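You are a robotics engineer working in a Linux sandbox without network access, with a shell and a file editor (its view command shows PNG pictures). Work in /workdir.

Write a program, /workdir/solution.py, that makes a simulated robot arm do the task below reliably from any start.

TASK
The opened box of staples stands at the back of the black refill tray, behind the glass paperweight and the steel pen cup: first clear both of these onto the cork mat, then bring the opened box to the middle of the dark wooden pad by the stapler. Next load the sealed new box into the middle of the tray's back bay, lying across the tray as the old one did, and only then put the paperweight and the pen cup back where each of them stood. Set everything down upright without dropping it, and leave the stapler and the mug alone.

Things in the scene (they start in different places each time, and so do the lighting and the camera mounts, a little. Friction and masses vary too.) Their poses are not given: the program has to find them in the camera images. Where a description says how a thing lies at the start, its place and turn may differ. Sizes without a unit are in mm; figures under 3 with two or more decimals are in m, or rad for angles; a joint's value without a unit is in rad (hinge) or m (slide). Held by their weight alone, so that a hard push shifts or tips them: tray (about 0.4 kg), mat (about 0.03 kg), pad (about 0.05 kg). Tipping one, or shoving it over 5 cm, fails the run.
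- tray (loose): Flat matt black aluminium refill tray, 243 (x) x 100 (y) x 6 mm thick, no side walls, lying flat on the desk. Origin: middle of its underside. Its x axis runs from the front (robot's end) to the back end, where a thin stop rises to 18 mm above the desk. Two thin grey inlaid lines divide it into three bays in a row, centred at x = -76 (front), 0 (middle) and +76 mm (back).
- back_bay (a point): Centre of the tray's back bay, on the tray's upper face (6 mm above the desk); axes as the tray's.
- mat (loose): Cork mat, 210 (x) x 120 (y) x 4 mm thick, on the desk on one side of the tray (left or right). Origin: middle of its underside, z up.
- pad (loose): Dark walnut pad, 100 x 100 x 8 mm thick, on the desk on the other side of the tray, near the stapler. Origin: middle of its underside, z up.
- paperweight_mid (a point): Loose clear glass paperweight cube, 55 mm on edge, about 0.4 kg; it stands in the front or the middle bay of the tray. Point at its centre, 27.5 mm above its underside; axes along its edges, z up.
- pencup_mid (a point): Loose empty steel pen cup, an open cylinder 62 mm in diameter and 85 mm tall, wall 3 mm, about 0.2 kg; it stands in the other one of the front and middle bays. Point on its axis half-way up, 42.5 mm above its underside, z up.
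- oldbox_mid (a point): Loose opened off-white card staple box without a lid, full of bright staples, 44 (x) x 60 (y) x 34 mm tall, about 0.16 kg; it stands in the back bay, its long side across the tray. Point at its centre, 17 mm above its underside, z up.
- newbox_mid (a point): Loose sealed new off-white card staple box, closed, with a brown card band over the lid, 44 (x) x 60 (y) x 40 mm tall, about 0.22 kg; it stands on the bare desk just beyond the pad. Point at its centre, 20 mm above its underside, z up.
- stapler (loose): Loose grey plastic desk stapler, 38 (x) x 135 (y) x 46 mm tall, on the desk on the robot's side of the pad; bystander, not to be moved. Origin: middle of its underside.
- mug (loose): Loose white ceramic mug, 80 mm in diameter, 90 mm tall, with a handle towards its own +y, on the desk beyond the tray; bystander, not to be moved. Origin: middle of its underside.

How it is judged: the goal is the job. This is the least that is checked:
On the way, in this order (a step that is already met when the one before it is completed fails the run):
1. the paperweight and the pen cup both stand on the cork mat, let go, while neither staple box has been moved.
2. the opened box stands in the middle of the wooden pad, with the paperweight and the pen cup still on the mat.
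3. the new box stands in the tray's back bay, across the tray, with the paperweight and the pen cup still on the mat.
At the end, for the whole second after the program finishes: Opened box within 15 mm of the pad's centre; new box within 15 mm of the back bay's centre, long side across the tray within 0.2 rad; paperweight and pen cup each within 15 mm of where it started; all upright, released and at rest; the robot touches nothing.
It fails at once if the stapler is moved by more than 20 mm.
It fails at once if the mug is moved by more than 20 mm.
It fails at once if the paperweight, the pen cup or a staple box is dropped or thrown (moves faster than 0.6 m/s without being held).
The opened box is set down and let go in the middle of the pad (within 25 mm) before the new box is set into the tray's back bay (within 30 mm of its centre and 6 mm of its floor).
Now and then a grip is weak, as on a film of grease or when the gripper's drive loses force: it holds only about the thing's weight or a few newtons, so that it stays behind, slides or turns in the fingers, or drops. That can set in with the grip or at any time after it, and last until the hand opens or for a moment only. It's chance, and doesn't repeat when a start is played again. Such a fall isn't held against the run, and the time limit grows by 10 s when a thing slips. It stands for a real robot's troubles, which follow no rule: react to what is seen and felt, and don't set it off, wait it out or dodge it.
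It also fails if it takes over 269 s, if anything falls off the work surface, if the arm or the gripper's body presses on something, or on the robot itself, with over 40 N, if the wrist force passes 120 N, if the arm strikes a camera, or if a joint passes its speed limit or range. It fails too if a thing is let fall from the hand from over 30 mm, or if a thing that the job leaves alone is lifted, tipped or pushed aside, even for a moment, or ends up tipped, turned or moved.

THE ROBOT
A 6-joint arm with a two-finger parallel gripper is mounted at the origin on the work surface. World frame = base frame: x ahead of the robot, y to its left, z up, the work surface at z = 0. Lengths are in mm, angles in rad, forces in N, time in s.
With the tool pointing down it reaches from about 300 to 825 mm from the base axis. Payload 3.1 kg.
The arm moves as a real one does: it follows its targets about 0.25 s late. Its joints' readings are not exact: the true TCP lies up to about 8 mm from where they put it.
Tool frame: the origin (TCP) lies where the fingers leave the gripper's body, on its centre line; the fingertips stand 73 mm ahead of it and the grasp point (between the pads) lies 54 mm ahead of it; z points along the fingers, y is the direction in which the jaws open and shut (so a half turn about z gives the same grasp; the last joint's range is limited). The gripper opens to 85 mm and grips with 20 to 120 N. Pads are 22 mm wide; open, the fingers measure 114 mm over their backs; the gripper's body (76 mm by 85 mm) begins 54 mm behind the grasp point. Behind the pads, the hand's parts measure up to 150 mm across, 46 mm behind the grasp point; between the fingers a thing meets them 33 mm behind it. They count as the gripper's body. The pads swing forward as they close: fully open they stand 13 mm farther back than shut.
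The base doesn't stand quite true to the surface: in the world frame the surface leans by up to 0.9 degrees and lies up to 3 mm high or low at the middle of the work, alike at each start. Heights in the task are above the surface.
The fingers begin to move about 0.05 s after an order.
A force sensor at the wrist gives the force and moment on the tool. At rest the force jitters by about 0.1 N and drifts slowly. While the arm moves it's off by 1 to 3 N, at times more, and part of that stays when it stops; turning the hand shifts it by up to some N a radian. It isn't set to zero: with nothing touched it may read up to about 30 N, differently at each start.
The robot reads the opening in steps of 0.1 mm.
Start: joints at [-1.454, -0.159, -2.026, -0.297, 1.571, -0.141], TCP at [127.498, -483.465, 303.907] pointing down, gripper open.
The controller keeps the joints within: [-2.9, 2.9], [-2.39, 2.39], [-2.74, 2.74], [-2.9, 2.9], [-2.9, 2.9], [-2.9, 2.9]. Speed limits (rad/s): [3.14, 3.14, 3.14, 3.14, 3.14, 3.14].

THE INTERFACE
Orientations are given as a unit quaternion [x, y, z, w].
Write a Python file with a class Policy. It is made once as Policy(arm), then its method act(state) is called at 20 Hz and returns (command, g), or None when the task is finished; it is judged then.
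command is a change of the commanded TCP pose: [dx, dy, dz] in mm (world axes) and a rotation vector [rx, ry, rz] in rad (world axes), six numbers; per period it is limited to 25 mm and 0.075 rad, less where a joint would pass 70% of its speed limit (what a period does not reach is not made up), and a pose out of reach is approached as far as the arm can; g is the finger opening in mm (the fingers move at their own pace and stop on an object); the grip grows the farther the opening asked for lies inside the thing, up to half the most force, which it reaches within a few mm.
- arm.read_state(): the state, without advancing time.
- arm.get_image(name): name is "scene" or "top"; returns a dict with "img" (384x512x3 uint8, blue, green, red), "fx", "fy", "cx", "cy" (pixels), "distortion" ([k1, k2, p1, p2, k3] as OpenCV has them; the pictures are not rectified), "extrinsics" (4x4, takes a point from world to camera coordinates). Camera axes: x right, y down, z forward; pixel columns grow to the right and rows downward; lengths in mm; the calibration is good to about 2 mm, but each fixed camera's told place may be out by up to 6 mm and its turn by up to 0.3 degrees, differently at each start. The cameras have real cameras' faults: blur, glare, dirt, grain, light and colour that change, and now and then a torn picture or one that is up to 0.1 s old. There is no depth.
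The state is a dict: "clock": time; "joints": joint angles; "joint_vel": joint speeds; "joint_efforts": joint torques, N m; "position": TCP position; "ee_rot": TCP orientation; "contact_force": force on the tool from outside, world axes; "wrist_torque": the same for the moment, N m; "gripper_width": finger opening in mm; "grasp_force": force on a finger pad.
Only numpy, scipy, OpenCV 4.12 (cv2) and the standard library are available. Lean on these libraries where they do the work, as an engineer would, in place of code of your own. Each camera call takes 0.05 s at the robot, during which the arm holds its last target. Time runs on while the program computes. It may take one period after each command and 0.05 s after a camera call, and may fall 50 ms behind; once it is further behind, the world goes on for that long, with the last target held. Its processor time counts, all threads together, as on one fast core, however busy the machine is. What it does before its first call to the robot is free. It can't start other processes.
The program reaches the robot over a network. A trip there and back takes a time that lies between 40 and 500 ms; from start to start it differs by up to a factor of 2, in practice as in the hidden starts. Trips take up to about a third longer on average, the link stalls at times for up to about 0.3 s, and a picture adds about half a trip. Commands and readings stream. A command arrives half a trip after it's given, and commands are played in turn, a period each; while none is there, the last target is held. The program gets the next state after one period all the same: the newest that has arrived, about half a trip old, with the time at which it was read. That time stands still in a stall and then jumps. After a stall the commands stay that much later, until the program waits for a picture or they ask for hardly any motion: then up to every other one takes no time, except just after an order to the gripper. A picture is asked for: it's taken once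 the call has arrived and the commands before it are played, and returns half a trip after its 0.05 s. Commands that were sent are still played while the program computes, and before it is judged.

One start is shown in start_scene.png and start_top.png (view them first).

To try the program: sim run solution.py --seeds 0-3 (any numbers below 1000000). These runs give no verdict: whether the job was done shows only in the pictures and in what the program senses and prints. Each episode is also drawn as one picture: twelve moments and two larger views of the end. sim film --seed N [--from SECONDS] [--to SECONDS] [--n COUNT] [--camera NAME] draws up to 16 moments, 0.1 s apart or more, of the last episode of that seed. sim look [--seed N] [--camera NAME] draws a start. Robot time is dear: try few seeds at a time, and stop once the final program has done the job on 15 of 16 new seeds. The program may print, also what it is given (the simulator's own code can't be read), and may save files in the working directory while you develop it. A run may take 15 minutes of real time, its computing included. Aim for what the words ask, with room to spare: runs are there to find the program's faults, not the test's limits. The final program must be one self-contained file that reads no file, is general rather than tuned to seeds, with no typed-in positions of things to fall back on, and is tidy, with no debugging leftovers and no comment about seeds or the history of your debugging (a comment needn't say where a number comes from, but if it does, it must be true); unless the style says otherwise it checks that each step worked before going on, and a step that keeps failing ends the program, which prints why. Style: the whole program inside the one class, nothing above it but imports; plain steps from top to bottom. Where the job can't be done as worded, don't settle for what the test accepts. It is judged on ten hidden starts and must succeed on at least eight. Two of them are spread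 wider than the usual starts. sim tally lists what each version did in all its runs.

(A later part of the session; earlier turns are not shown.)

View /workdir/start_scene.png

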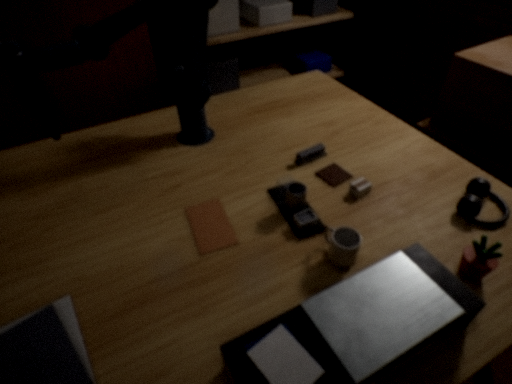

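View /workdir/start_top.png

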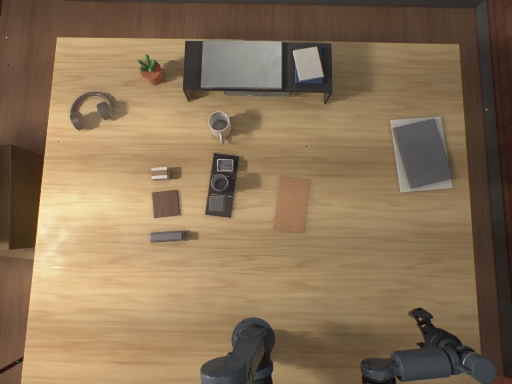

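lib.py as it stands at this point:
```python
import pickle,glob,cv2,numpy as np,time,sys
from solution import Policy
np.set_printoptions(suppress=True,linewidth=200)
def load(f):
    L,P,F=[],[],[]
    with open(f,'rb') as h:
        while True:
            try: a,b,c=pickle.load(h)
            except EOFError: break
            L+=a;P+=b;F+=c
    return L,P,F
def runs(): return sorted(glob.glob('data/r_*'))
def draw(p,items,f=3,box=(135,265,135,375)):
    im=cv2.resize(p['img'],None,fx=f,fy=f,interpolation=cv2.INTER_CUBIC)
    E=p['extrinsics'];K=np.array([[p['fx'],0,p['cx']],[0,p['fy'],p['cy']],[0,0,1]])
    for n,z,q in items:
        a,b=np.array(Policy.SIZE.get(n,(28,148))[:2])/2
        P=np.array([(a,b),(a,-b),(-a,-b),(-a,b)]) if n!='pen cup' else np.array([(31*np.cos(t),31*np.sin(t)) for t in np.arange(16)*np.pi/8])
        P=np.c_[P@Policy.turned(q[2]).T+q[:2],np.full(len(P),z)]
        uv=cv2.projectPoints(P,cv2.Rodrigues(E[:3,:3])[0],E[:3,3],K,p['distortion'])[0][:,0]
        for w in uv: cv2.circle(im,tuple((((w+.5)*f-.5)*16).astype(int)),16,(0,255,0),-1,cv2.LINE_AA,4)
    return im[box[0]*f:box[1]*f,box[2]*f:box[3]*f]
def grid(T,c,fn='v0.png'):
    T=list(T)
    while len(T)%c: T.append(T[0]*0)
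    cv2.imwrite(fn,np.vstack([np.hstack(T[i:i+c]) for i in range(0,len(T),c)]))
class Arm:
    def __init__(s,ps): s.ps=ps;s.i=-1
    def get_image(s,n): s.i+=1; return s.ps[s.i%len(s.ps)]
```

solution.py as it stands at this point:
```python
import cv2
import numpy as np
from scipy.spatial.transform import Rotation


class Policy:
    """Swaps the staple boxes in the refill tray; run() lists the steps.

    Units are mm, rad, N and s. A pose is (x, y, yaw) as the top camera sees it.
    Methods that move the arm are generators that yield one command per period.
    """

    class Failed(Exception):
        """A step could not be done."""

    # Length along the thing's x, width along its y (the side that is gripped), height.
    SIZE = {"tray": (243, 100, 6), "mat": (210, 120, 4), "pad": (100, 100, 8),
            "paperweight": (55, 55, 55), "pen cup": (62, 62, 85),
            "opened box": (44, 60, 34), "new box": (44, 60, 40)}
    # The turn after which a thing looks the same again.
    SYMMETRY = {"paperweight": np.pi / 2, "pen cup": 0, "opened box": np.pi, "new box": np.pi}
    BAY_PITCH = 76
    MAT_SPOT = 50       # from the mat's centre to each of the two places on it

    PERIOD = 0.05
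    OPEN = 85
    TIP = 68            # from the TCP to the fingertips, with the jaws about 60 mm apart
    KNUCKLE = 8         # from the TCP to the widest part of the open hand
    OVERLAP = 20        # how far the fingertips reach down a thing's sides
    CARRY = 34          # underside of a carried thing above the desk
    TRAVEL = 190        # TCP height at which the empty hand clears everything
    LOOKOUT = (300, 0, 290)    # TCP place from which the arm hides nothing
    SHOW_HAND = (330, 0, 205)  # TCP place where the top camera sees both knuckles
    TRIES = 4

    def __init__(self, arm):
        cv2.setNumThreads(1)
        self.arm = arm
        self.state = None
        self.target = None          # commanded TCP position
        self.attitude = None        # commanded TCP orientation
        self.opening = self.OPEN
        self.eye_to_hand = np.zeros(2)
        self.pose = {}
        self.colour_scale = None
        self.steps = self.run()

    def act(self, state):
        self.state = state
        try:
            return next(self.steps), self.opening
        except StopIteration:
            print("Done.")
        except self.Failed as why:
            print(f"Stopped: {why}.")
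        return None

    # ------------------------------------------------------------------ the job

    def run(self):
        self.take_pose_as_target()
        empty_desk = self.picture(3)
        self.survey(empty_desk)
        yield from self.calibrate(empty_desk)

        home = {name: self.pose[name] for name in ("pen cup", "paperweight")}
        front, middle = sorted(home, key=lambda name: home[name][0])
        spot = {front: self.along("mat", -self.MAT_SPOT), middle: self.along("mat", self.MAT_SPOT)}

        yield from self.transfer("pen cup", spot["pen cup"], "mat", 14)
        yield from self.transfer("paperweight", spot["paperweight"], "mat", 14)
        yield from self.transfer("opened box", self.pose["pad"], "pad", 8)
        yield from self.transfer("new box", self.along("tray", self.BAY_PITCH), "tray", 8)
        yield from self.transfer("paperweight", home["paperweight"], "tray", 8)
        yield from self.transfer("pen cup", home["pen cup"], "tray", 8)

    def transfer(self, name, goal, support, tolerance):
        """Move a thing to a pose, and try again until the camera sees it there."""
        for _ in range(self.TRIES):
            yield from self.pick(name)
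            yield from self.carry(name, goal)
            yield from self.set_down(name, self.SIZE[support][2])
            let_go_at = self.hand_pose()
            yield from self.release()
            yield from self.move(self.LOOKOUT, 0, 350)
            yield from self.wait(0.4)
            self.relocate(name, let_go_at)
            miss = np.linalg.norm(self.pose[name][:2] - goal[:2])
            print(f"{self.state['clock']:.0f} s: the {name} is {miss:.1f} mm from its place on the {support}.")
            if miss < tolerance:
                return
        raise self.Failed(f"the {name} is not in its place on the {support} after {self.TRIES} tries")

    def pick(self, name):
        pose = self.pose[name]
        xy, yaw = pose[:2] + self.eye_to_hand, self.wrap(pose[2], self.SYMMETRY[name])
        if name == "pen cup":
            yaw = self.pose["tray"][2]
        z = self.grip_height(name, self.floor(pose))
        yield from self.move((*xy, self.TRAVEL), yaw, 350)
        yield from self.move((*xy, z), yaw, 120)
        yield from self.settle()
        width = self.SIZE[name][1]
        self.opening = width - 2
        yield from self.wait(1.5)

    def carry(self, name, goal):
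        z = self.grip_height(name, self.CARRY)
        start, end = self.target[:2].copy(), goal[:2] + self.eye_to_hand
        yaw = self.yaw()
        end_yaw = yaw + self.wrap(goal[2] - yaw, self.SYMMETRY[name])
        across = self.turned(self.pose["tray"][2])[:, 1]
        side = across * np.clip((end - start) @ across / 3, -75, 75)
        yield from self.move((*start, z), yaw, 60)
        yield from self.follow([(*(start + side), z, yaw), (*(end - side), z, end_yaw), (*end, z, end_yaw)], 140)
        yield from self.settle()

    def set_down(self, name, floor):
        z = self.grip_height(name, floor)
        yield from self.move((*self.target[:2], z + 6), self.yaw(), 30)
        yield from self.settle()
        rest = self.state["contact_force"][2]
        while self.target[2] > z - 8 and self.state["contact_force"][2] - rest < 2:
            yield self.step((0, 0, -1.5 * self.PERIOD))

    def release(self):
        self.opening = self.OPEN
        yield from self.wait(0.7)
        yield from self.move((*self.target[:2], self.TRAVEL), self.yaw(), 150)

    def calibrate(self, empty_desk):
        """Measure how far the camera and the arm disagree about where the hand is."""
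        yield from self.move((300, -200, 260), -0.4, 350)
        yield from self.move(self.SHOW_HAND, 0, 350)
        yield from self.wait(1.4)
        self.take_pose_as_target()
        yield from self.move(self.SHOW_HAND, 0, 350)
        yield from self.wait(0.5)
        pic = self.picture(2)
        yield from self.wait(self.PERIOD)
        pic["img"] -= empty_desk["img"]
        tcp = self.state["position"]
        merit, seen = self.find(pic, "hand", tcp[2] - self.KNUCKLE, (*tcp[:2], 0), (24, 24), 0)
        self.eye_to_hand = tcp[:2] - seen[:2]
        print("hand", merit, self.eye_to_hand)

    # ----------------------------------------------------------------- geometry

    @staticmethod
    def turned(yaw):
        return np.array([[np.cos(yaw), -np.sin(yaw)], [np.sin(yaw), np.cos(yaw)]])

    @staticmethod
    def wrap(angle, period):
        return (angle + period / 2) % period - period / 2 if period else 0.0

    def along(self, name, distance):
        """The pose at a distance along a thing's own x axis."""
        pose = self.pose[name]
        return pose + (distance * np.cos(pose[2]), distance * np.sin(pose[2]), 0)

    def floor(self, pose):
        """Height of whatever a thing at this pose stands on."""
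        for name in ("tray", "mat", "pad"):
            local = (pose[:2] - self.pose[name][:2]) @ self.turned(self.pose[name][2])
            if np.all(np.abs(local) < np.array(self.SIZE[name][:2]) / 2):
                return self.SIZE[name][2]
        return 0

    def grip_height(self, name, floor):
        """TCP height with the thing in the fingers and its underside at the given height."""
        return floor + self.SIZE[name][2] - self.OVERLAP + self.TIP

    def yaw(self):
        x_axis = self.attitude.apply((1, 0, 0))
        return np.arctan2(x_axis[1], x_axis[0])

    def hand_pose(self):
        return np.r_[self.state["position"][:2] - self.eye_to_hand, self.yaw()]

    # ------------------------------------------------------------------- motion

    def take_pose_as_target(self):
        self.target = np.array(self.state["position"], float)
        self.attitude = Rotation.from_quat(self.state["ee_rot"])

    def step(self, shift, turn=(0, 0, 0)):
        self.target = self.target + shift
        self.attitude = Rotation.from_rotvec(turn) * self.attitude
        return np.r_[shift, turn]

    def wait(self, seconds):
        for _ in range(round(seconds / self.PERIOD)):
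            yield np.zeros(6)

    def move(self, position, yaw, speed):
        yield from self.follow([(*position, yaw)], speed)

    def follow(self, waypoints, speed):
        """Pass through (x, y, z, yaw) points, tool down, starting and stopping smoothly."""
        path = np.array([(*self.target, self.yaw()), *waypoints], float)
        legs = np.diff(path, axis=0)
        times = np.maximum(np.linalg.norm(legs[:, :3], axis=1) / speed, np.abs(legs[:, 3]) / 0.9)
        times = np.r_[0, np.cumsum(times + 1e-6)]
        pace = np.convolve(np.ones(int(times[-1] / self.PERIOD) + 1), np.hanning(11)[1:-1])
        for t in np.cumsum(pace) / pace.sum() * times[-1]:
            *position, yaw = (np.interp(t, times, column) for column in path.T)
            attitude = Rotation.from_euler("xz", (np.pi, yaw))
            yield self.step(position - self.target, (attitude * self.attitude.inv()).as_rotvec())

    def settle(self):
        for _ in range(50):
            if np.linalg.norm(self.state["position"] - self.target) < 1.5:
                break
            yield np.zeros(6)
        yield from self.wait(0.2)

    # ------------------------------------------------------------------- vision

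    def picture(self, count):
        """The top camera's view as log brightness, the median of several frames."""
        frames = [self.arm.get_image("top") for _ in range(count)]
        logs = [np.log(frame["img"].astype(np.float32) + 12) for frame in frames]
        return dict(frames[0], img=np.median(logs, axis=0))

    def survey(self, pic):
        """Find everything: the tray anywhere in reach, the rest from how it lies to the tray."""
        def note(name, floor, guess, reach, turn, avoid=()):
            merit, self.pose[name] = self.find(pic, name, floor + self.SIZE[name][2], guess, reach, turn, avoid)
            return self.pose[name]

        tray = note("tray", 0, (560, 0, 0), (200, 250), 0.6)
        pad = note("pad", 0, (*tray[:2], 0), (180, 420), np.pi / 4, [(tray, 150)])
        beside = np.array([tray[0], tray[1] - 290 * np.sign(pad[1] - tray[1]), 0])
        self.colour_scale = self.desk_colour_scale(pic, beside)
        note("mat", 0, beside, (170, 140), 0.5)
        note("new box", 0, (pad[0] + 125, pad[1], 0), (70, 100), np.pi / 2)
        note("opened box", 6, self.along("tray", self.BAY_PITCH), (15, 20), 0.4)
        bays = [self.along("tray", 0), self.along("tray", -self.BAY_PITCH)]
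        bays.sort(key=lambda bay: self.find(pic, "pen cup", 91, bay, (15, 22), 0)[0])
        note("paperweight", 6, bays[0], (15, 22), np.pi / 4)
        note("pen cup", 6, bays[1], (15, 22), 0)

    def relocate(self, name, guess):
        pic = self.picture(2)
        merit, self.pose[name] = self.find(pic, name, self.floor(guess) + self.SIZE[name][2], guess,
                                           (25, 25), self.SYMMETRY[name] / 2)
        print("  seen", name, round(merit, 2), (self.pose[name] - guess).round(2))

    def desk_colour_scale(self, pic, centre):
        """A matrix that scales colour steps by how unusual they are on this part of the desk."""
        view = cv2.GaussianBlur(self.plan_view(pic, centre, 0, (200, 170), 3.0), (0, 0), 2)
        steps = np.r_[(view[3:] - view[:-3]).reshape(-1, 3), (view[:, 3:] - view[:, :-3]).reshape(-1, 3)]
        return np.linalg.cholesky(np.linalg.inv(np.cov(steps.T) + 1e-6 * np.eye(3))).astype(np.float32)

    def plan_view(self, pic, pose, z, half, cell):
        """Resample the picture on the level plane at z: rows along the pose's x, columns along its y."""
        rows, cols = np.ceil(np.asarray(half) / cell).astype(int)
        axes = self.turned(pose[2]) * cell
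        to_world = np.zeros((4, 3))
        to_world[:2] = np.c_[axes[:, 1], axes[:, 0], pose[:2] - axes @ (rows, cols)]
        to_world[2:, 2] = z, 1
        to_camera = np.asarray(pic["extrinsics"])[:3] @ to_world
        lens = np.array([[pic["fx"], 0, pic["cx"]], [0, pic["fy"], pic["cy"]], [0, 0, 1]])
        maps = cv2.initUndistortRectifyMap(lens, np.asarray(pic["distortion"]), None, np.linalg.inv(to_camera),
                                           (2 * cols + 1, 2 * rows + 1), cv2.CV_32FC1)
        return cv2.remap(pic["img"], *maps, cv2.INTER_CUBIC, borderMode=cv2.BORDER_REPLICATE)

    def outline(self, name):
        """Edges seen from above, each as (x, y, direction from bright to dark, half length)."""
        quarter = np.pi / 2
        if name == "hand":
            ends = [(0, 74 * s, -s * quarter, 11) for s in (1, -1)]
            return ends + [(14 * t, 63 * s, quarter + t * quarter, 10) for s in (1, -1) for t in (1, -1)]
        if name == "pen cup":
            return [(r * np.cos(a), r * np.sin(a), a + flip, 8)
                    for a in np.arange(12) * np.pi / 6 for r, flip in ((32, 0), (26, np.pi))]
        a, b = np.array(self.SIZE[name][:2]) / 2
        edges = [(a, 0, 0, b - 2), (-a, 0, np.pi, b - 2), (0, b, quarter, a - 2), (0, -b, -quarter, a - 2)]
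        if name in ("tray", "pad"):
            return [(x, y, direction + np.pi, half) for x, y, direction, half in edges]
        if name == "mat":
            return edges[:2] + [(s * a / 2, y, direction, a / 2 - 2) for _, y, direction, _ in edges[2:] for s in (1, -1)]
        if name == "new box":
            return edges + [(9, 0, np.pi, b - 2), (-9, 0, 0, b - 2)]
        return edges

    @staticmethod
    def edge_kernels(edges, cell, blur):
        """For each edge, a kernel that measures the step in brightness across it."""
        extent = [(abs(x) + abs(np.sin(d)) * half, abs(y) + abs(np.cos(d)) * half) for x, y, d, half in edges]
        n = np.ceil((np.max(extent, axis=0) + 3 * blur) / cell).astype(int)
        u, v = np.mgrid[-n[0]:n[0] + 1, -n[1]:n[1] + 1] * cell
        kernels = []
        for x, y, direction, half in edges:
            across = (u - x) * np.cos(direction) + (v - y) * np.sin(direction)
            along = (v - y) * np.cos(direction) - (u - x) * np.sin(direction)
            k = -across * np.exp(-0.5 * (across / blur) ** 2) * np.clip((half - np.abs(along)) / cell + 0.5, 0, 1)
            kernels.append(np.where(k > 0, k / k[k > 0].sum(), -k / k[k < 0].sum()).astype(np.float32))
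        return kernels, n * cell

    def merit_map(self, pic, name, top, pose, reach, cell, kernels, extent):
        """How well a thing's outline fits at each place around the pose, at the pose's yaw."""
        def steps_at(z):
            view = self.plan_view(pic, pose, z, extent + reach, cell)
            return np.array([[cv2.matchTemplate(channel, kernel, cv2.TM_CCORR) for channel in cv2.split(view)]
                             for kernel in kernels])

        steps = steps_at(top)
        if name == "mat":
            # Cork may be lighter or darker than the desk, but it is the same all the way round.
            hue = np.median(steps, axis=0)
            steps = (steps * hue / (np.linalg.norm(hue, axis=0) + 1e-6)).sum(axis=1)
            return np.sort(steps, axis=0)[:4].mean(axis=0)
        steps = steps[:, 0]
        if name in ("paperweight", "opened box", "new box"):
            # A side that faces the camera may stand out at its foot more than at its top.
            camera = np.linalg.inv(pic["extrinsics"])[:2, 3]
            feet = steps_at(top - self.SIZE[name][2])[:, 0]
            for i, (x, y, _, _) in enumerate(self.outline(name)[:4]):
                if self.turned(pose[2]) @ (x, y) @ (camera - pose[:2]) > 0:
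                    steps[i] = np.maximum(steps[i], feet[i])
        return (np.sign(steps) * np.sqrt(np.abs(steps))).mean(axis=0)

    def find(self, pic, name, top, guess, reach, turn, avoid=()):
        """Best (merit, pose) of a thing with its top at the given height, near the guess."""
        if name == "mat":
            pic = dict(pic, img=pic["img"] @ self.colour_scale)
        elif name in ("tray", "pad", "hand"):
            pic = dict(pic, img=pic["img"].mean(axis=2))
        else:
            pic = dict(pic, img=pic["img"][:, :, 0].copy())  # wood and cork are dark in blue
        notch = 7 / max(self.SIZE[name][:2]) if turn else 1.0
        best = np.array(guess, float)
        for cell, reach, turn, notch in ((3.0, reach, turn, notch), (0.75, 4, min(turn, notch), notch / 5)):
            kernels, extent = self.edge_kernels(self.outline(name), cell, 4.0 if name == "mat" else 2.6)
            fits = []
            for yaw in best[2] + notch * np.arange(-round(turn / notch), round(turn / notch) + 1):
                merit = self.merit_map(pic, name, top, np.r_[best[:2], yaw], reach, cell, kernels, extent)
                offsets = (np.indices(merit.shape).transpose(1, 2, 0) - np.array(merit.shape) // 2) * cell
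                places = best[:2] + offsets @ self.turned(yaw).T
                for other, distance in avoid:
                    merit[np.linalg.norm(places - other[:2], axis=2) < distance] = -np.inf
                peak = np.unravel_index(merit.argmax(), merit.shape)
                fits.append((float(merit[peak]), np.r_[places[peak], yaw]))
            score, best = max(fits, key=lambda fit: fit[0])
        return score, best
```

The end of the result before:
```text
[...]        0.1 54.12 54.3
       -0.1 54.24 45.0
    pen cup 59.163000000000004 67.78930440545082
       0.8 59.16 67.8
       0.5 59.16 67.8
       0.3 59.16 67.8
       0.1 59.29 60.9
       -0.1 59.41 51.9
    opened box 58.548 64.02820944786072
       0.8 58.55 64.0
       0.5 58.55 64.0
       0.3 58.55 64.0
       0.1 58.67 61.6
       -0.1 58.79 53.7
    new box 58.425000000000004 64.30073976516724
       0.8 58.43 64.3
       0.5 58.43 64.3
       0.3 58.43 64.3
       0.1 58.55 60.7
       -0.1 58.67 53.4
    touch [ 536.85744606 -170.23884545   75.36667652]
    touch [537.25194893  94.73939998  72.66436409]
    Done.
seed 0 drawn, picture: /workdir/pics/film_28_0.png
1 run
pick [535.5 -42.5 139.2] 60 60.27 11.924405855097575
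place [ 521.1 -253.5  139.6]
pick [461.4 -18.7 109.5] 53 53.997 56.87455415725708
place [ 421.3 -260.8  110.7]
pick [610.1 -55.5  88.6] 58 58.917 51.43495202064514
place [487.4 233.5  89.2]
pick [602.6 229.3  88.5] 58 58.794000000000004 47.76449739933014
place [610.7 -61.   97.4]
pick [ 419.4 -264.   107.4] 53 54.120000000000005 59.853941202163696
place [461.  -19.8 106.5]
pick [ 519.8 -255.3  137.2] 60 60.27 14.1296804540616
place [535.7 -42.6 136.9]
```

```bash
cd /workdir; cat > tm.py <<'E'
from lib import *
import solution,re
from multiprocessing import Pool
src=open('solution.py').read()
old="return np.sort(steps, axis=0)[:4].mean(axis=0)"
variants={}
for b in (4,6,8):
  for nm,e in dict(low4=old,sq="return (np.sign(steps)*np.sqrt(abs(steps))).mean(axis=0)",log="return np.log(np.maximum(steps,0)+.5).mean(axis=0)").items():
    variants[nm+str(b)]=src.replace(old,e).replace('4.0 if name','%d if name'%b)
def job(f):
    p=pickle.load(open(f,'rb'))['top'][0]
    v=Policy(Arm([p]));v.survey(v.picture(1));o=v.pose;t=o['tray']
    g=np.array([t[0],t[1]-290*np.sign(o['pad'][1]-t[1]),0]);out=[]
    for sg in (0,10):
        rng=np.random.default_rng(1)
        q=dict(p,img=np.clip(p['img']+cv2.GaussianBlur(rng.normal(0,2*sg+1e-6,p['img'].shape),(0,0),.6),0,255).astype(np.uint8))
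        for k,s in variants.items():
            ns={};exec(s,ns);w=ns['Policy'](Arm([q]));pic=w.picture(1);w.colour_scale=w.desk_colour_scale(pic,g)
            m,r=w.find(pic,'mat',4,g,(170,140),.5,[(t,150)]);m2=w.find(pic,'mat',4,g,(170,140),.5,[(t,150),(o['mat'],30)])[0]
            out.append((np.linalg.norm(r[:2]-o['mat'][:2]),m,m2))
    return np.array(out).reshape(2,-1,3)
R=np.array(Pool(4).map(job,sorted(glob.glob('data/p_*'))))
for i,k in enumerate(variants):
    for s in (0,1):
        r=R[:,s,i];print(k,s,'err',np.sort(r[:,0])[-5:].round(0),'merit',np.sort(r[:,1])[:3].round(2),'gap',np.sort(r[:,1]-r[:,2])[:4].round(2))
E
python3 tm.py
```

```text
low44 0 err [0. 1. 1. 1. 1.] merit [2.65 3.9  4.62] gap [0.33 1.01 1.39 2.03]
low44 1 err [ 3.  3.  4.  5. 19.] merit [2.   2.56 2.74] gap [0.4  0.41 0.49 0.8 ]
sq4 0 err [  1.   1.   2. 147. 238.] merit [2.1  2.25 2.33] gap [0.   0.   0.05 0.12]
sq4 1 err [  3.   3.   6.   7. 227.] merit [1.56 1.78 1.82] gap [0.   0.02 0.22 0.24]
log4 0 err [  1.   1.   2.   2. 147.] merit [1.39 1.62 1.71] gap [0.   0.21 0.32 0.4 ]
log4 1 err [  3.   3.   5.   8. 227.] merit [1.04 1.26 1.27] gap [0.   0.07 0.25 0.3 ]
low46 0 err [1. 1. 2. 2. 2.] merit [3.32 4.53 5.07] gap [0.51 0.54 0.59 1.79]
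low46 1 err [4. 4. 5. 5. 7.] merit [2.48 3.01 3.12] gap [0.4  0.58 0.64 0.93]
sq6 0 err [  2. 145. 195. 202. 239.] merit [2.31 2.38 2.57] gap [-0.04  0.    0.    0.  ]
sq6 1 err [  2.   3.   6.   6. 226.] merit [1.72 1.86 1.93] gap [0.   0.03 0.07 0.25]
log6 0 err [  1.   1.   2.   2. 146.] merit [1.53 1.75 1.81] gap [0.   0.07 0.26 0.3 ]
log6 1 err [3. 3. 3. 5. 6.] merit [1.21 1.34 1.37] gap [0.01 0.16 0.19 0.26]
low48 0 err [  2.   2.   2.   2. 238.] merit [3.87 5.22 5.28] gap [-0.02  0.    0.69  1.13]
low48 1 err [3. 4. 5. 6. 8.] merit [2.84 3.03 3.38] gap [0.26 0.36 0.74 1.03]
sq8 0 err [193. 200. 216. 226. 240.] merit [2.45 2.58 2.62] gap [0. 0. 0. 0.]
sq8 1 err [  3.   6.   7. 224. 226.] merit [1.83 1.97 2.02] gap [0.   0.   0.1  0.18]
log8 0 err [  1.   1.   2.   3. 234.] merit [1.61 1.86 1.86] gap [0.   0.02 0.04 0.17]
log8 1 err [3. 3. 5. 5. 6.] merit [1.34 1.37 1.42] gap [0.05 0.07 0.25 0.26]
```

```bash
cd /workdir; cat > solution.py <<'E'
import cv2
import numpy as np
from scipy.spatial.transform import Rotation


class Policy:
    """Swaps the staple boxes in the refill tray; run() lists the steps.

    Units are mm, rad, N and s. A pose is (x, y, yaw) as the top camera sees it.
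    Methods that move the arm are generators that yield one command per period.
    """

    class Failed(Exception):
        """The job cannot go on."""

    class Retry(Exception):
        """This try at moving a thing has gone wrong; another may work."""

    # Length along the thing's x, width along its y (the way it is gripped), height.
    SIZE = {"tray": (243, 100, 6), "mat": (210, 120, 4), "pad": (100, 100, 8),
            "paperweight": (55, 55, 55), "pen cup": (62, 62, 85),
            "opened box": (44, 60, 34), "new box": (44, 60, 40)}
    # The turn after which a thing looks the same again; 0 for a round one.
    SYMMETRY = {"paperweight": np.pi / 2, "pen cup": 0, "opened box": np.pi, "new box": np.pi}
    # The least merit of an outline's fit that counts as having seen the thing.
    SEEN = {"tray": 0.45, "mat": 1.5, "pad": 0.35, "hand": 0.5,
            "paperweight": 0.2, "pen cup": 0.22, "opened box": 0.3, "new box": 0.35}
    BAY_PITCH = 76

    PERIOD = 0.05
    OPEN = 85
    GRIP = 22           # holds the heaviest thing, yet lets it slide rather than jam if it lands early
    TIP = 68            # from the TCP to the fingertips, with the jaws about 60 mm apart
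    KNUCKLE = 8         # from the TCP to the widest part of the open hand
    OVERLAP = 20        # how far the fingertips reach down a thing's sides
    CARRY = 35          # underside of a carried thing above the desk
    TRAVEL = 190        # TCP height at which the empty hand clears everything
    NEAREST = 345       # closest to the base axis that the hand sets a thing down
    LOOKOUT = (300, 0, 290)    # TCP place from which the arm hides nothing
    SHOW_HAND = (330, 0, 205)  # TCP place where the top camera sees both knuckles
    TRIES = 4

    def __init__(self, arm):
        cv2.setNumThreads(1)
        self.arm = arm
        self.state = None
        self.target = None        # commanded TCP position
        self.attitude = None      # commanded TCP orientation
        self.opening = self.OPEN  # commanded finger opening
        self.view = None          # latest picture
        self.pose = {}            # where each thing was last seen
        self.offsets = []         # (place as seen, the arm's xy minus the camera's xy there)
        self.colour_scale = None
        self.steps = self.run()

    def act(self, state):
        self.state = state
        try:
            command = next(self.steps)
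            return command, self.opening
        except StopIteration:
            print("Done.")
        except self.Failed as why:
            print(f"Stopped: {why}.")
        return None

    # ------------------------------------------------------------------ the job

    def run(self):
        self.take_pose_as_target()
        self.insist(self.survey)
        yield from self.calibrate()

        cup_home, weight_home = self.pose["pen cup"], self.pose["paperweight"]
        near, far = self.mat_spots()
        cup_spot, weight_spot = (near, far) if cup_home[0] < weight_home[0] else (far, near)
        clear = [("pen cup", "mat", lambda: cup_spot),
                 ("paperweight", "mat", lambda: weight_spot)]
        swap = [("opened box", "pad", lambda: self.pose["pad"]),
                ("new box", "tray", lambda: self.along("tray", self.BAY_PITCH))]
        restore = [("paperweight", "tray", lambda: weight_home),
                   ("pen cup", "tray", lambda: cup_home)]

        for move in clear:
            yield from self.ensure(*move, tolerance=12)
        for move in swap + restore:
            yield from self.ensure(*move, tolerance=8)
        # Last check: moves a thing only if a later step has knocked it.
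        for move in swap + restore:
            yield from self.ensure(*move, tolerance=11)

    def ensure(self, name, support, goal, tolerance):
        """Move a thing until the camera sees it at the goal, on the support."""
        self.insist(self.locate, name, self.pose[name])
        tries = 0
        while not self.is_at(name, goal(), tolerance):
            if tries == self.TRIES:
                raise self.Failed(f"the {name} is not in its place on the {support} after {tries} tries")
            tries += 1
            yield from self.transfer(name, support, goal())
            miss = np.linalg.norm(self.pose[name][:2] - goal()[:2])
            print(f"{self.state['clock']:.0f} s: the {name} is {miss:.1f} mm from its place on the {support}.")

    def transfer(self, name, support, goal):
        """One try: pick, carry, set down, then see where the thing has ended up."""
        placed = False
        try:
            yield from self.pick(name)
            yield from self.while_holding(self.carry(name, goal))
            yield from self.while_holding(self.set_down(name, self.SIZE[support][2]))
            placed = True
        except self.Retry as why:
            print(f"{self.state['clock']:.0f} s: the {name} {why}.")
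        hand = self.state["position"][:2]
        expected = np.r_[hand - self.offset_at(hand), self.yaw()]
        yield from self.release()
        yield from self.look()
        self.insist(self.locate, name, expected)
        seen = self.pose[name][:2]
        if placed and np.linalg.norm(seen - expected[:2]) < 9:
            self.offsets.append((seen, hand - seen))

    def pick(self, name):
        pose, width = self.pose[name], self.SIZE[name][1]
        xy = pose[:2] + self.offset_at(pose[:2])
        yaw = self.pose["tray"][2]
        yaw += self.wrap(pose[2] - yaw, self.SYMMETRY[name])
        z = self.grip_height(name, self.floor(pose))
        yield from self.arrive((*xy, self.TRAVEL), yaw)
        rest = self.state["contact_force"][2]
        yield from self.until(self.move((*xy, z), yaw, 90), lambda: self.pushed_up(rest, 12))
        yield from self.settle()
        if self.pushed_up(rest, 12):
            raise self.Retry("or something next to it is in the fingers' way")

        self.opening = width - 0.9
        yield from self.wait(1.5)
        for _ in range(5):
            shortfall = self.GRIP - self.state["grasp_force"]
            if shortfall < 5:
                break
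            self.opening -= shortfall / 28  # the grip grows by about 28 N per mm ordered
            yield from self.wait(1.0)
        if self.state["grasp_force"] < self.GRIP / 2 or abs(self.state["gripper_width"] - width) > 4:
            raise self.Retry("is not firmly between the fingers")

    def carry(self, name, goal):
        """Lift a little, and leave and arrive across the tray so as to pass the neighbours."""
        z = self.grip_height(name, self.CARRY)
        start, end = self.target[:2], goal[:2] + self.offset_at(goal[:2])
        yaw = self.yaw()
        end_yaw = goal[2] + np.pi * round((yaw - goal[2]) / np.pi)
        across = self.turned(self.pose["tray"][2])[:, 1]
        lead = across * np.clip((end - start) @ across / 3, -75, 75)
        yield from self.move((*start, z), yaw, 50)
        yield from self.settle()
        yield from self.follow([(*(start + lead), z, yaw), (*(end - lead), z, end_yaw), (*end, z, end_yaw)], 120)
        yield from self.settle()

    def set_down(self, name, floor):
        """Lower to just above the support, then creep down until it takes the weight."""
        z = self.grip_height(name, floor)
        rest = self.state["contact_force"][2]
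        yield from self.until(self.move((*self.target[:2], z + 6), self.yaw(), 20), lambda: self.pushed_up(rest, 5))
        yield from self.settle()
        if not self.pushed_up(rest, 4):
            rest = self.state["contact_force"][2]
            yield from self.until(self.move((*self.target[:2], z - 9), self.yaw(), 1.8),
                                  lambda: self.pushed_up(rest, 2))

    def while_holding(self, motion):
        """Run a motion, and break it off if the fingers find themselves empty."""
        held_width = self.state["gripper_width"]
        for command in motion:
            yield command
            if self.state["grasp_force"] < 0.5 and self.state["gripper_width"] < held_width - 0.15:
                raise self.Retry("has slipped from the fingers")

    def release(self):
        self.opening = self.OPEN
        yield from self.wait(0.7)
        yield from self.move((*self.target[:2], self.TRAVEL), self.yaw(), 120)

    def look(self):
        """Take the arm out of the way, get a new picture and follow any shift of tray or pad."""
        yield from self.move(self.LOOKOUT, 0, 350)
        yield from self.wait(0.4)
        self.view = self.picture()
        for name in ("tray", "pad"):
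            merit, pose = self.find(name, self.SIZE[name][2], self.pose[name], (25, 25), 0.15)
            if merit > self.SEEN[name]:
                self.pose[name] = pose

    def calibrate(self):
        """Show the hand to the camera, to measure how far the camera and the arm disagree."""
        without_hand = self.view
        radius, bearing = np.hypot(*self.target[:2]), np.arctan2(self.target[1], self.target[0])
        halfway = self.turned(bearing / 2) @ ((radius + self.SHOW_HAND[0]) / 2, 0)
        yield from self.move((*halfway, self.LOOKOUT[2]), self.yaw() / 2, 350)
        yield from self.arrive(self.SHOW_HAND, 0)
        yield from self.wait(0.3)
        tcp = self.state["position"]

        def see_hand():
            self.view = dict(self.view, img=self.view["img"] - without_hand["img"])
            return self.see("hand", tcp[2] - self.KNUCKLE, (*tcp[:2], 0), (22, 22), 0)[:2]

        self.view = self.picture()
        seen = self.insist(see_hand)
        self.offsets.append((seen, tcp[:2] - seen))
        self.view = without_hand

    # ----------------------------------------------------------------- geometry

    @staticmethod
    def turned(yaw):
        return np.array([[np.cos(yaw), -np.sin(yaw)], [np.sin(yaw), np.cos(yaw)]])

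    @staticmethod
    def wrap(angle, period):
        return (angle + period / 2) % period - period / 2 if period else 0.0

    def along(self, name, distance):
        """The pose at a distance along a thing's own x axis."""
        pose = self.pose[name]
        return pose + (distance * np.cos(pose[2]), distance * np.sin(pose[2]), 0)

    def mat_spots(self):
        """Two places on the mat, the nearer one moved outward if it is too close to the base."""
        near = -48
        while near < -14 and np.hypot(*self.along("mat", near)[:2]) < self.NEAREST:
            near += 2
        return self.along("mat", near), self.along("mat", max(48, near + 80))

    def is_at(self, name, goal, tolerance):
        error = self.pose[name] - goal
        return np.hypot(*error[:2]) < tolerance and abs(self.wrap(error[2], self.SYMMETRY[name])) < tolerance / 70

    def floor(self, pose):
        """Height of whatever a thing at this pose stands on."""
        for name in ("tray", "mat", "pad"):
            local = (pose[:2] - self.pose[name][:2]) @ self.turned(self.pose[name][2])
            if np.all(np.abs(local) < np.array(self.SIZE[name][:2]) / 2):
                return self.SIZE[name][2]
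        return 0

    def grip_height(self, name, underside):
        """TCP height with the thing in the fingers and its underside at the given height."""
        return underside + self.SIZE[name][2] - self.OVERLAP + self.TIP

    def offset_at(self, xy):
        """What to add to a seen place to get the arm's place, the nearest measurements counting most."""
        places, offsets = np.array(self.offsets).transpose(1, 0, 2)
        return np.average(offsets, axis=0, weights=(np.linalg.norm(places - xy, axis=1) + 60) ** -4)

    # ------------------------------------------------------------------- motion

    def yaw(self):
        x_axis = self.attitude.apply((1, 0, 0))
        return np.arctan2(x_axis[1], x_axis[0])

    def pushed_up(self, rest, force):
        return self.state["contact_force"][2] - rest > force

    def take_pose_as_target(self):
        self.target = np.array(self.state["position"], float)
        self.attitude = Rotation.from_quat(self.state["ee_rot"])

    def wait(self, seconds):
        for _ in range(round(seconds / self.PERIOD)):
            yield np.zeros(6)

    @staticmethod
    def until(motion, condition):
        for command in motion:
            yield command
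            if condition():
                return

    def follow(self, waypoints, speed):
        """Pass through (x, y, z, yaw) points, tool down, starting and stopping smoothly."""
        path = np.array([(*self.target, self.yaw()), *waypoints], float)
        legs = np.diff(path, axis=0)
        times = np.maximum(np.linalg.norm(legs[:, :3], axis=1) / speed, np.abs(legs[:, 3]) / 0.9)
        times = np.r_[0, np.cumsum(times + 1e-6)]
        pace = np.convolve(np.ones(int(times[-1] / self.PERIOD) + 1), np.hanning(11)[1:-1])
        for t in np.cumsum(pace) / pace.sum() * times[-1]:
            *position, yaw = (np.interp(t, times, column) for column in path.T)
            attitude = Rotation.from_euler("xz", (np.pi, yaw))
            command = np.r_[position - self.target, (attitude * self.attitude.inv()).as_rotvec()]
            self.target, self.attitude = np.array(position), attitude
            yield command

    def move(self, position, yaw, speed):
        yield from self.follow([(*position, yaw)], speed)

    def on_target(self):
        return np.linalg.norm(self.state["position"] - self.target) < 1.5

    def settle(self):
        """Wait for the arm and its readings to catch up with the commands."""
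        yield from self.until(self.wait(2.5), self.on_target)
        yield from self.wait(0.2)

    def arrive(self, position, yaw):
        """Move through free space, making up whatever the arm has fallen short by."""
        for _ in range(self.TRIES):
            yield from self.move(position, yaw, 350)
            yield from self.settle()
            if self.on_target():
                return
            self.take_pose_as_target()
        raise self.Failed(f"the arm does not reach {np.round(position)}")

    # ------------------------------------------------------------------- vision

    def picture(self):
        """The top camera's view as log brightness; the median of three frames drops a torn one."""
        frames = [self.arm.get_image("top") for _ in range(3)]
        logs = np.log(np.array([frame["img"] for frame in frames], np.float32) + 12)
        return dict(frames[0], img=np.median(logs - logs.mean(axis=(1, 2), keepdims=True), axis=0))

    def insist(self, search, *args):
        """Run a search on the latest picture and, if it fails, on new ones."""
        for _ in range(2):
            try:
                return search(*args)
            except self.Failed:
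                self.view = self.picture()
        return search(*args)

    def survey(self):
        """Find everything: the tray anywhere in reach, the rest from how it lies to the tray."""
        def note(name, floor, guess, reach, turn, avoid=()):
            self.pose[name] = self.see(name, floor + self.SIZE[name][2], guess, reach, turn, avoid)
            return self.pose[name]

        self.view = self.view or self.picture()
        tray = note("tray", 0, (560, 0, 0), (200, 250), 0.6)
        pad = note("pad", 0, (*tray[:2], 0), (180, 420), np.pi / 4, [(tray, 150)])
        other_side = np.array([(tray[0] + pad[0]) / 2, tray[1] - 280 * np.sign(pad[1] - tray[1]), 0])
        self.colour_scale = self.desk_colour_scale(other_side)
        note("mat", 0, other_side, (140, 130), 0.45, [(tray, 155)])
        note("new box", 0, (pad[0] + 125, pad[1], 0), (70, 100), np.pi / 2)

        floor = self.SIZE["tray"][2]
        note("opened box", floor, self.along("tray", self.BAY_PITCH), (15, 20), 0.4)
        bays = [self.along("tray", 0), self.along("tray", -self.BAY_PITCH)]
        bays.sort(key=lambda bay: self.find("pen cup", floor + self.SIZE["pen cup"][2], bay, (15, 22), 0)[0])
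        note("paperweight", floor, bays[0], (15, 22), np.pi / 4)
        note("pen cup", floor, bays[1], (15, 22), 0)

    def locate(self, name, guess):
        """Find a thing again, farther afield if it is not near the guess."""
        others = [(self.pose[other], 40) for other in self.SYMMETRY if other != name]
        top, turn = self.floor(guess) + self.SIZE[name][2], self.SYMMETRY[name] / 2
        try:
            self.pose[name] = self.see(name, top, guess, (36, 36), turn, others)
        except self.Failed:
            self.pose[name] = self.see(name, top, guess, (130, 130), turn, others)

    def see(self, name, *where):
        merit, pose = self.find(name, *where)
        if merit < self.SEEN[name]:
            raise self.Failed(f"the {name} is not to be seen upright where it should be")
        return pose

    def find(self, name, top, guess, reach, turn, avoid=()):
        """Best (merit, pose) of an outline at height top, within reach and turn of the guess.

        Searches a coarse grid, then a fine one. avoid lists (pose, distance) to keep clear of.
        """
        image = self.view["img"]
        if name == "mat":
            image = image @ self.colour_scale
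        elif name in ("tray", "pad", "hand"):
            image = image.mean(axis=2)
        else:
            image = image[:, :, 0].copy()  # wood, cork and the tray are all dark in blue
        coarse = 7 / max(self.SIZE[name][:2]) if turn else 1.0
        merit, best = None, np.array(guess, float)
        for cell, span, sweep, notch in ((3.0, reach, turn, coarse), (0.75, 4, min(turn, coarse), coarse / 5)):
            kernels, extent = self.edge_kernels(self.outline(name), cell, 5.0 if name == "mat" else 2.6)
            fits = []
            for yaw in best[2] + notch * np.arange(-round(sweep / notch), round(sweep / notch) + 1):
                merits = self.merit_map(image, name, top, np.r_[best[:2], yaw], extent + span, cell, kernels)
                shifts = (np.indices(merits.shape).transpose(1, 2, 0) - np.array(merits.shape) // 2) * cell
                places = best[:2] + shifts @ self.turned(yaw).T
                for other, distance in avoid:
                    merits[np.linalg.norm(places - other[:2], axis=2) < distance] = -np.inf
                peak = np.unravel_index(merits.argmax(), merits.shape)
                fits.append((float(merits[peak]), np.r_[places[peak], yaw]))
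            merit, best = max(fits, key=lambda fit: fit[0])
        return merit, best

    def merit_map(self, image, name, top, pose, half, cell, kernels):
        """How well a thing's outline fits at each place around the pose, at the pose's yaw."""
        def steps_at(z):
            channels = cv2.split(self.plan_view(image, pose, z, half, cell))
            return np.array([[cv2.matchTemplate(c, kernel, cv2.TM_CCORR) for c in channels] for kernel in kernels])

        steps = steps_at(top)
        if name == "mat":
            # Cork may be lighter or darker than the desk, but even its weakest edges share one hue.
            hue = np.median(steps, axis=0)
            steps = (steps * hue / (np.linalg.norm(hue, axis=0) + 1e-6)).sum(axis=1)
            return np.sort(steps, axis=0)[:4].mean(axis=0)
        if name in ("paperweight", "opened box", "new box"):
            # A side that faces the camera may stand out at its foot more than at its top.
            to_camera = np.linalg.inv(self.view["extrinsics"])[:2, 3] - pose[:2]
            feet = steps_at(top - self.SIZE[name][2])
            for i, (x, y, _, _) in enumerate(self.outline(name)[:4]):
                if self.turned(pose[2]) @ (x, y) @ to_camera > 0:
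                    steps[i] = np.maximum(steps[i], feet[i])
        return (np.sign(steps) * np.sqrt(np.abs(steps))).mean(axis=(0, 1))

    def outline(self, name):
        """Edges seen from above, each as (x, y, direction from bright to dark, half length)."""
        quarter = np.pi / 2
        if name == "hand":  # the ends and sides of the two dark knuckles
            ends = [(0, 74 * s, -s * quarter, 11) for s in (1, -1)]
            return ends + [(14 * t, 63 * s, quarter + t * quarter, 10) for s in (1, -1) for t in (1, -1)]
        if name == "pen cup":  # both sides of the bright rim
            return [(r * np.cos(a), r * np.sin(a), a + flip, 8)
                    for a in np.arange(12) * np.pi / 6 for r, flip in ((32, 0), (26, np.pi))]
        a, b = np.array(self.SIZE[name][:2]) / 2
        edges = [(a, 0, 0, b - 2), (-a, 0, np.pi, b - 2), (0, b, quarter, a - 2), (0, -b, -quarter, a - 2)]
        if name in ("tray", "pad"):  # darker than the desk
            return [(x, y, d + np.pi, half) for x, y, d, half in edges]
        if name == "mat":  # the long sides in halves
            return edges[:2] + [(s * a / 2, y, d, a / 2 - 2) for _, y, d, _ in edges[2:] for s in (1, -1)]
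        if name == "new box":  # with the brown band
            return edges + [(9, 0, np.pi, b - 2), (-9, 0, 0, b - 2)]
        return edges

    @staticmethod
    def edge_kernels(edges, cell, blur):
        """For each edge a kernel that measures the step in brightness across it, and their half size."""
        extent = [(abs(x) + abs(np.sin(d)) * half, abs(y) + abs(np.cos(d)) * half) for x, y, d, half in edges]
        n = np.ceil((np.max(extent, axis=0) + 3 * blur) / cell).astype(int)
        u, v = np.mgrid[-n[0]:n[0] + 1, -n[1]:n[1] + 1] * cell
        kernels = []
        for x, y, d, half in edges:
            across = (u - x) * np.cos(d) + (v - y) * np.sin(d)
            along = (v - y) * np.cos(d) - (u - x) * np.sin(d)
            k = -across * np.exp(-0.5 * (across / blur) ** 2) * np.clip((half - np.abs(along)) / cell + 0.5, 0, 1)
            kernels.append(np.where(k > 0, k / k[k > 0].sum(), -k / k[k < 0].sum()).astype(np.float32))
        return kernels, n * cell

    def desk_colour_scale(self, centre):
        """A matrix that scales colour steps by how unusual they are on this part of the desk."""
        desk = cv2.GaussianBlur(self.plan_view(self.view["img"], centre, 0, (200, 170), 3.0), (0, 0), 2)
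        steps = np.r_[(desk[3:] - desk[:-3]).reshape(-1, 3), (desk[:, 3:] - desk[:, :-3]).reshape(-1, 3)]
        return np.linalg.cholesky(np.linalg.inv(np.cov(steps.T) + 1e-6 * np.eye(3))).astype(np.float32)

    def plan_view(self, image, pose, z, half, cell):
        """Resample a picture on the level plane at z: rows along the pose's x, columns along its y."""
        camera = self.view
        rows, cols = np.ceil(np.asarray(half) / cell).astype(int)
        axes = self.turned(pose[2]) * cell
        to_world = np.zeros((4, 3))
        to_world[:2] = np.c_[axes[:, 1], axes[:, 0], pose[:2] - axes @ (rows, cols)]
        to_world[2:, 2] = z, 1
        to_camera = np.asarray(camera["extrinsics"])[:3] @ to_world
        lens = np.array([[camera["fx"], 0, camera["cx"]], [0, camera["fy"], camera["cy"]], [0, 0, 1]])
        maps = cv2.initUndistortRectifyMap(lens, np.asarray(camera["distortion"]), None, np.linalg.inv(to_camera),
                                           (2 * cols + 1, 2 * rows + 1), cv2.CV_32FC1)
        return cv2.remap(image, *maps, cv2.INTER_CUBIC, borderMode=cv2.BORDER_REPLICATE)
E
python3 - <<'E'
s=open('solution.py').read()
s=s.replace("        self.take_pose_as_target()\n        self.insist(self.survey)","        self.take_pose_as_target()\n        self.view = self.picture()\n        self.insist(self.survey)").replace("        self.view = self.view or self.picture()\n","")
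open('solution.py','w').write(s)
w=open('wrap.txt').read()
w=w.replace("def find(s,pic,name,top,guess,*a,**k):","def find(s,name,top,guess,*a,**k):").replace("find(pic,name","find(name")
w=w.replace("        g=s.steps;","        if r is None: print('merits',{n:round(min(x[4][0] for x in s.finds[(8 if n=='pen cup' else 0):] if x[1]==n),2) for n in s.SEEN if any(x[1]==n for x in s.finds[(8 if n=='pen cup' else 0):])}); print('offsets',[(p.round().tolist(),o.round(1).tolist()) for p,o in s.offsets])\n        g=s.steps;")
open('wrap.txt','w').write(w)
E
cat solution.py wrap.txt > dev.py; sim run dev.py --seeds 1-4
```

```text
seed 1: ran (155.2 s, 3.37 s of it while the program computed)
  peaks (forces smoothed over 0.04 s; joint_speed as a share of its limit): {'wrist_N': 8.6, 'joint_speed': 0.43}
  printed:
    TAG 1799214492803_8058
    32 s: the pen cup is 1.5 mm from its place on the mat.
    54 s: the paperweight is 1.0 mm from its place on the mat.
    79 s: the opened box is 1.7 mm from its place on the pad.
    101 s: the new box is 4.1 mm from its place on the tray.
    127 s: the paperweight is 1.8 mm from its place on the tray.
    151 s: the pen cup is 0.3 mm from its place on the tray.
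    Done.
    merits {'tray': 0.71, 'mat': 7.54, 'pad': 0.57, 'hand': 0.79, 'paperweight': 0.33, 'pen cup': 0.43, 'opened box': 0.73, 'new box': 0.66}
    offsets [([325.0, 2.0], [5.2, -2.2]), ([400.0, -172.0], [6.8, -1.5]), ([497.0, -173.0], [7.4, -0.8]), ([436.0, 331.0], [5.2, -4.1]), ([582.0, 137.0], [5.7, 1.1]), ([511.0, 121.0], [4.3, -0.2]), ([437.0, 105.0], [4.7, -0.4])]
seed 2: ran (160.72 s, 3.29 s of it while the program computed)
  peaks (forces smoothed over 0.04 s; joint_speed as a share of its limit): {'wrist_N': 7.39, 'joint_speed': 0.47}
  printed:
    TAG 1799214492672_8060
    33 s: the pen cup is 3.3 mm from its place on the mat.
    55 s: the paperweight is 0.5 mm from its place on the mat.
    82 s: the opened box is 2.3 mm from its place on the pad.
    106 s: the new box is 0.7 mm from its place on the tray.
    131 s: the paperweight is 5.5 mm from its place on the tray.
    157 s: the pen cup is 0.5 mm from its place on the tray.
    Done.
    merits {'tray': 0.76, 'mat': 5.27, 'pad': 0.59, 'hand': 0.91, 'paperweight': 0.39, 'pen cup': 0.39, 'opened box': 0.74, 'new box': 0.57}
    offsets [([331.0, -3.0], [-0.8, 2.2]), ([544.0, -205.0], [1.1, 5.0]), ([450.0, -189.0], [1.7, 4.7]), ([516.0, 301.0], [-1.0, -0.4]), ([635.0, 15.0], [1.3, 3.3]), ([493.0, 46.0], [-4.8, 3.2]), ([561.0, 31.0], [-2.1, 3.3])]
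seed 3: ran (151.53 s, 3.41 s of it while the program computed)
  peaks (forces smoothed over 0.04 s; joint_speed as a share of its limit): {'wrist_N': 7.66, 'joint_speed': 0.47}
  printed:
    TAG 1799214492651_8062
    29 s: the pen cup is 3.1 mm from its place on the mat.
    51 s: the paperweight is 3.6 mm from its place on the mat.
    76 s: the opened box is 2.2 mm from its place on the pad.
    99 s: the new box is 1.9 mm from its place on the tray.
    124 s: the paperweight is 3.2 mm from its place on the tray.
    148 s: the pen cup is 2.4 mm from its place on the tray.
    Done.
    merits {'tray': 0.78, 'mat': 8.77, 'pad': 0.62, 'hand': 0.81, 'paperweight': 0.44, 'pen cup': 0.44, 'opened box': 0.73, 'new box': 0.62}
    offsets [([327.0, -7.0], [3.8, 6.8]), ([551.0, -278.0], [4.1, 9.7]), ([643.0, -287.0], [7.3, 11.6]), ([560.0, 222.0], [5.9, 6.5]), ([703.0, -41.0], [7.1, 10.8]), ([631.0, -39.0], [4.0, 10.6]), ([552.0, -39.0], [3.1, 8.8])]
seed 4: ran (151.64 s, 3.23 s of it while the program computed)
  peaks (forces smoothed over 0.04 s; joint_speed as a share of its limit): {'wrist_N': 9.86, 'joint_speed': 0.46}
  printed:
    TAG 1799214492739_8063
    30 s: the pen cup is 4.0 mm from its place on the mat.
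    51 s: the paperweight is 2.1 mm from its place on the mat.
    76 s: the opened box is 2.6 mm from its place on the pad.
    99 s: the new box is 1.8 mm from its place on the tray.
    124 s: the paperweight is 0.3 mm from its place on the tray.
    148 s: the pen cup is 1.2 mm from its place on the tray.
    Done.
    merits {'tray': 0.74, 'mat': 6.14, 'pad': 0.58, 'hand': 0.81, 'paperweight': 0.45, 'pen cup': 0.49, 'opened box': 0.77, 'new box': 0.69}
    offsets [([326.0, -1.0], [4.5, 0.8]), ([561.0, -284.0], [6.4, 4.3]), ([466.0, -270.0], [8.5, 3.7]), ([505.0, 206.0], [2.2, 2.2]), ([651.0, -49.0], [5.1, 4.7]), ([504.0, -9.0], [4.8, 3.2]), ([576.0, -33.0], [4.1, 3.4])]
seed 1 drawn, picture: /workdir/pics/film_32_1.png
seed 2 drawn, picture: /workdir/pics/film_32_2.png
seed 3 drawn, picture: /workdir/pics/film_32_3.png
seed 4 drawn, picture: /workdir/pics/film_32_4.png
4 run
```

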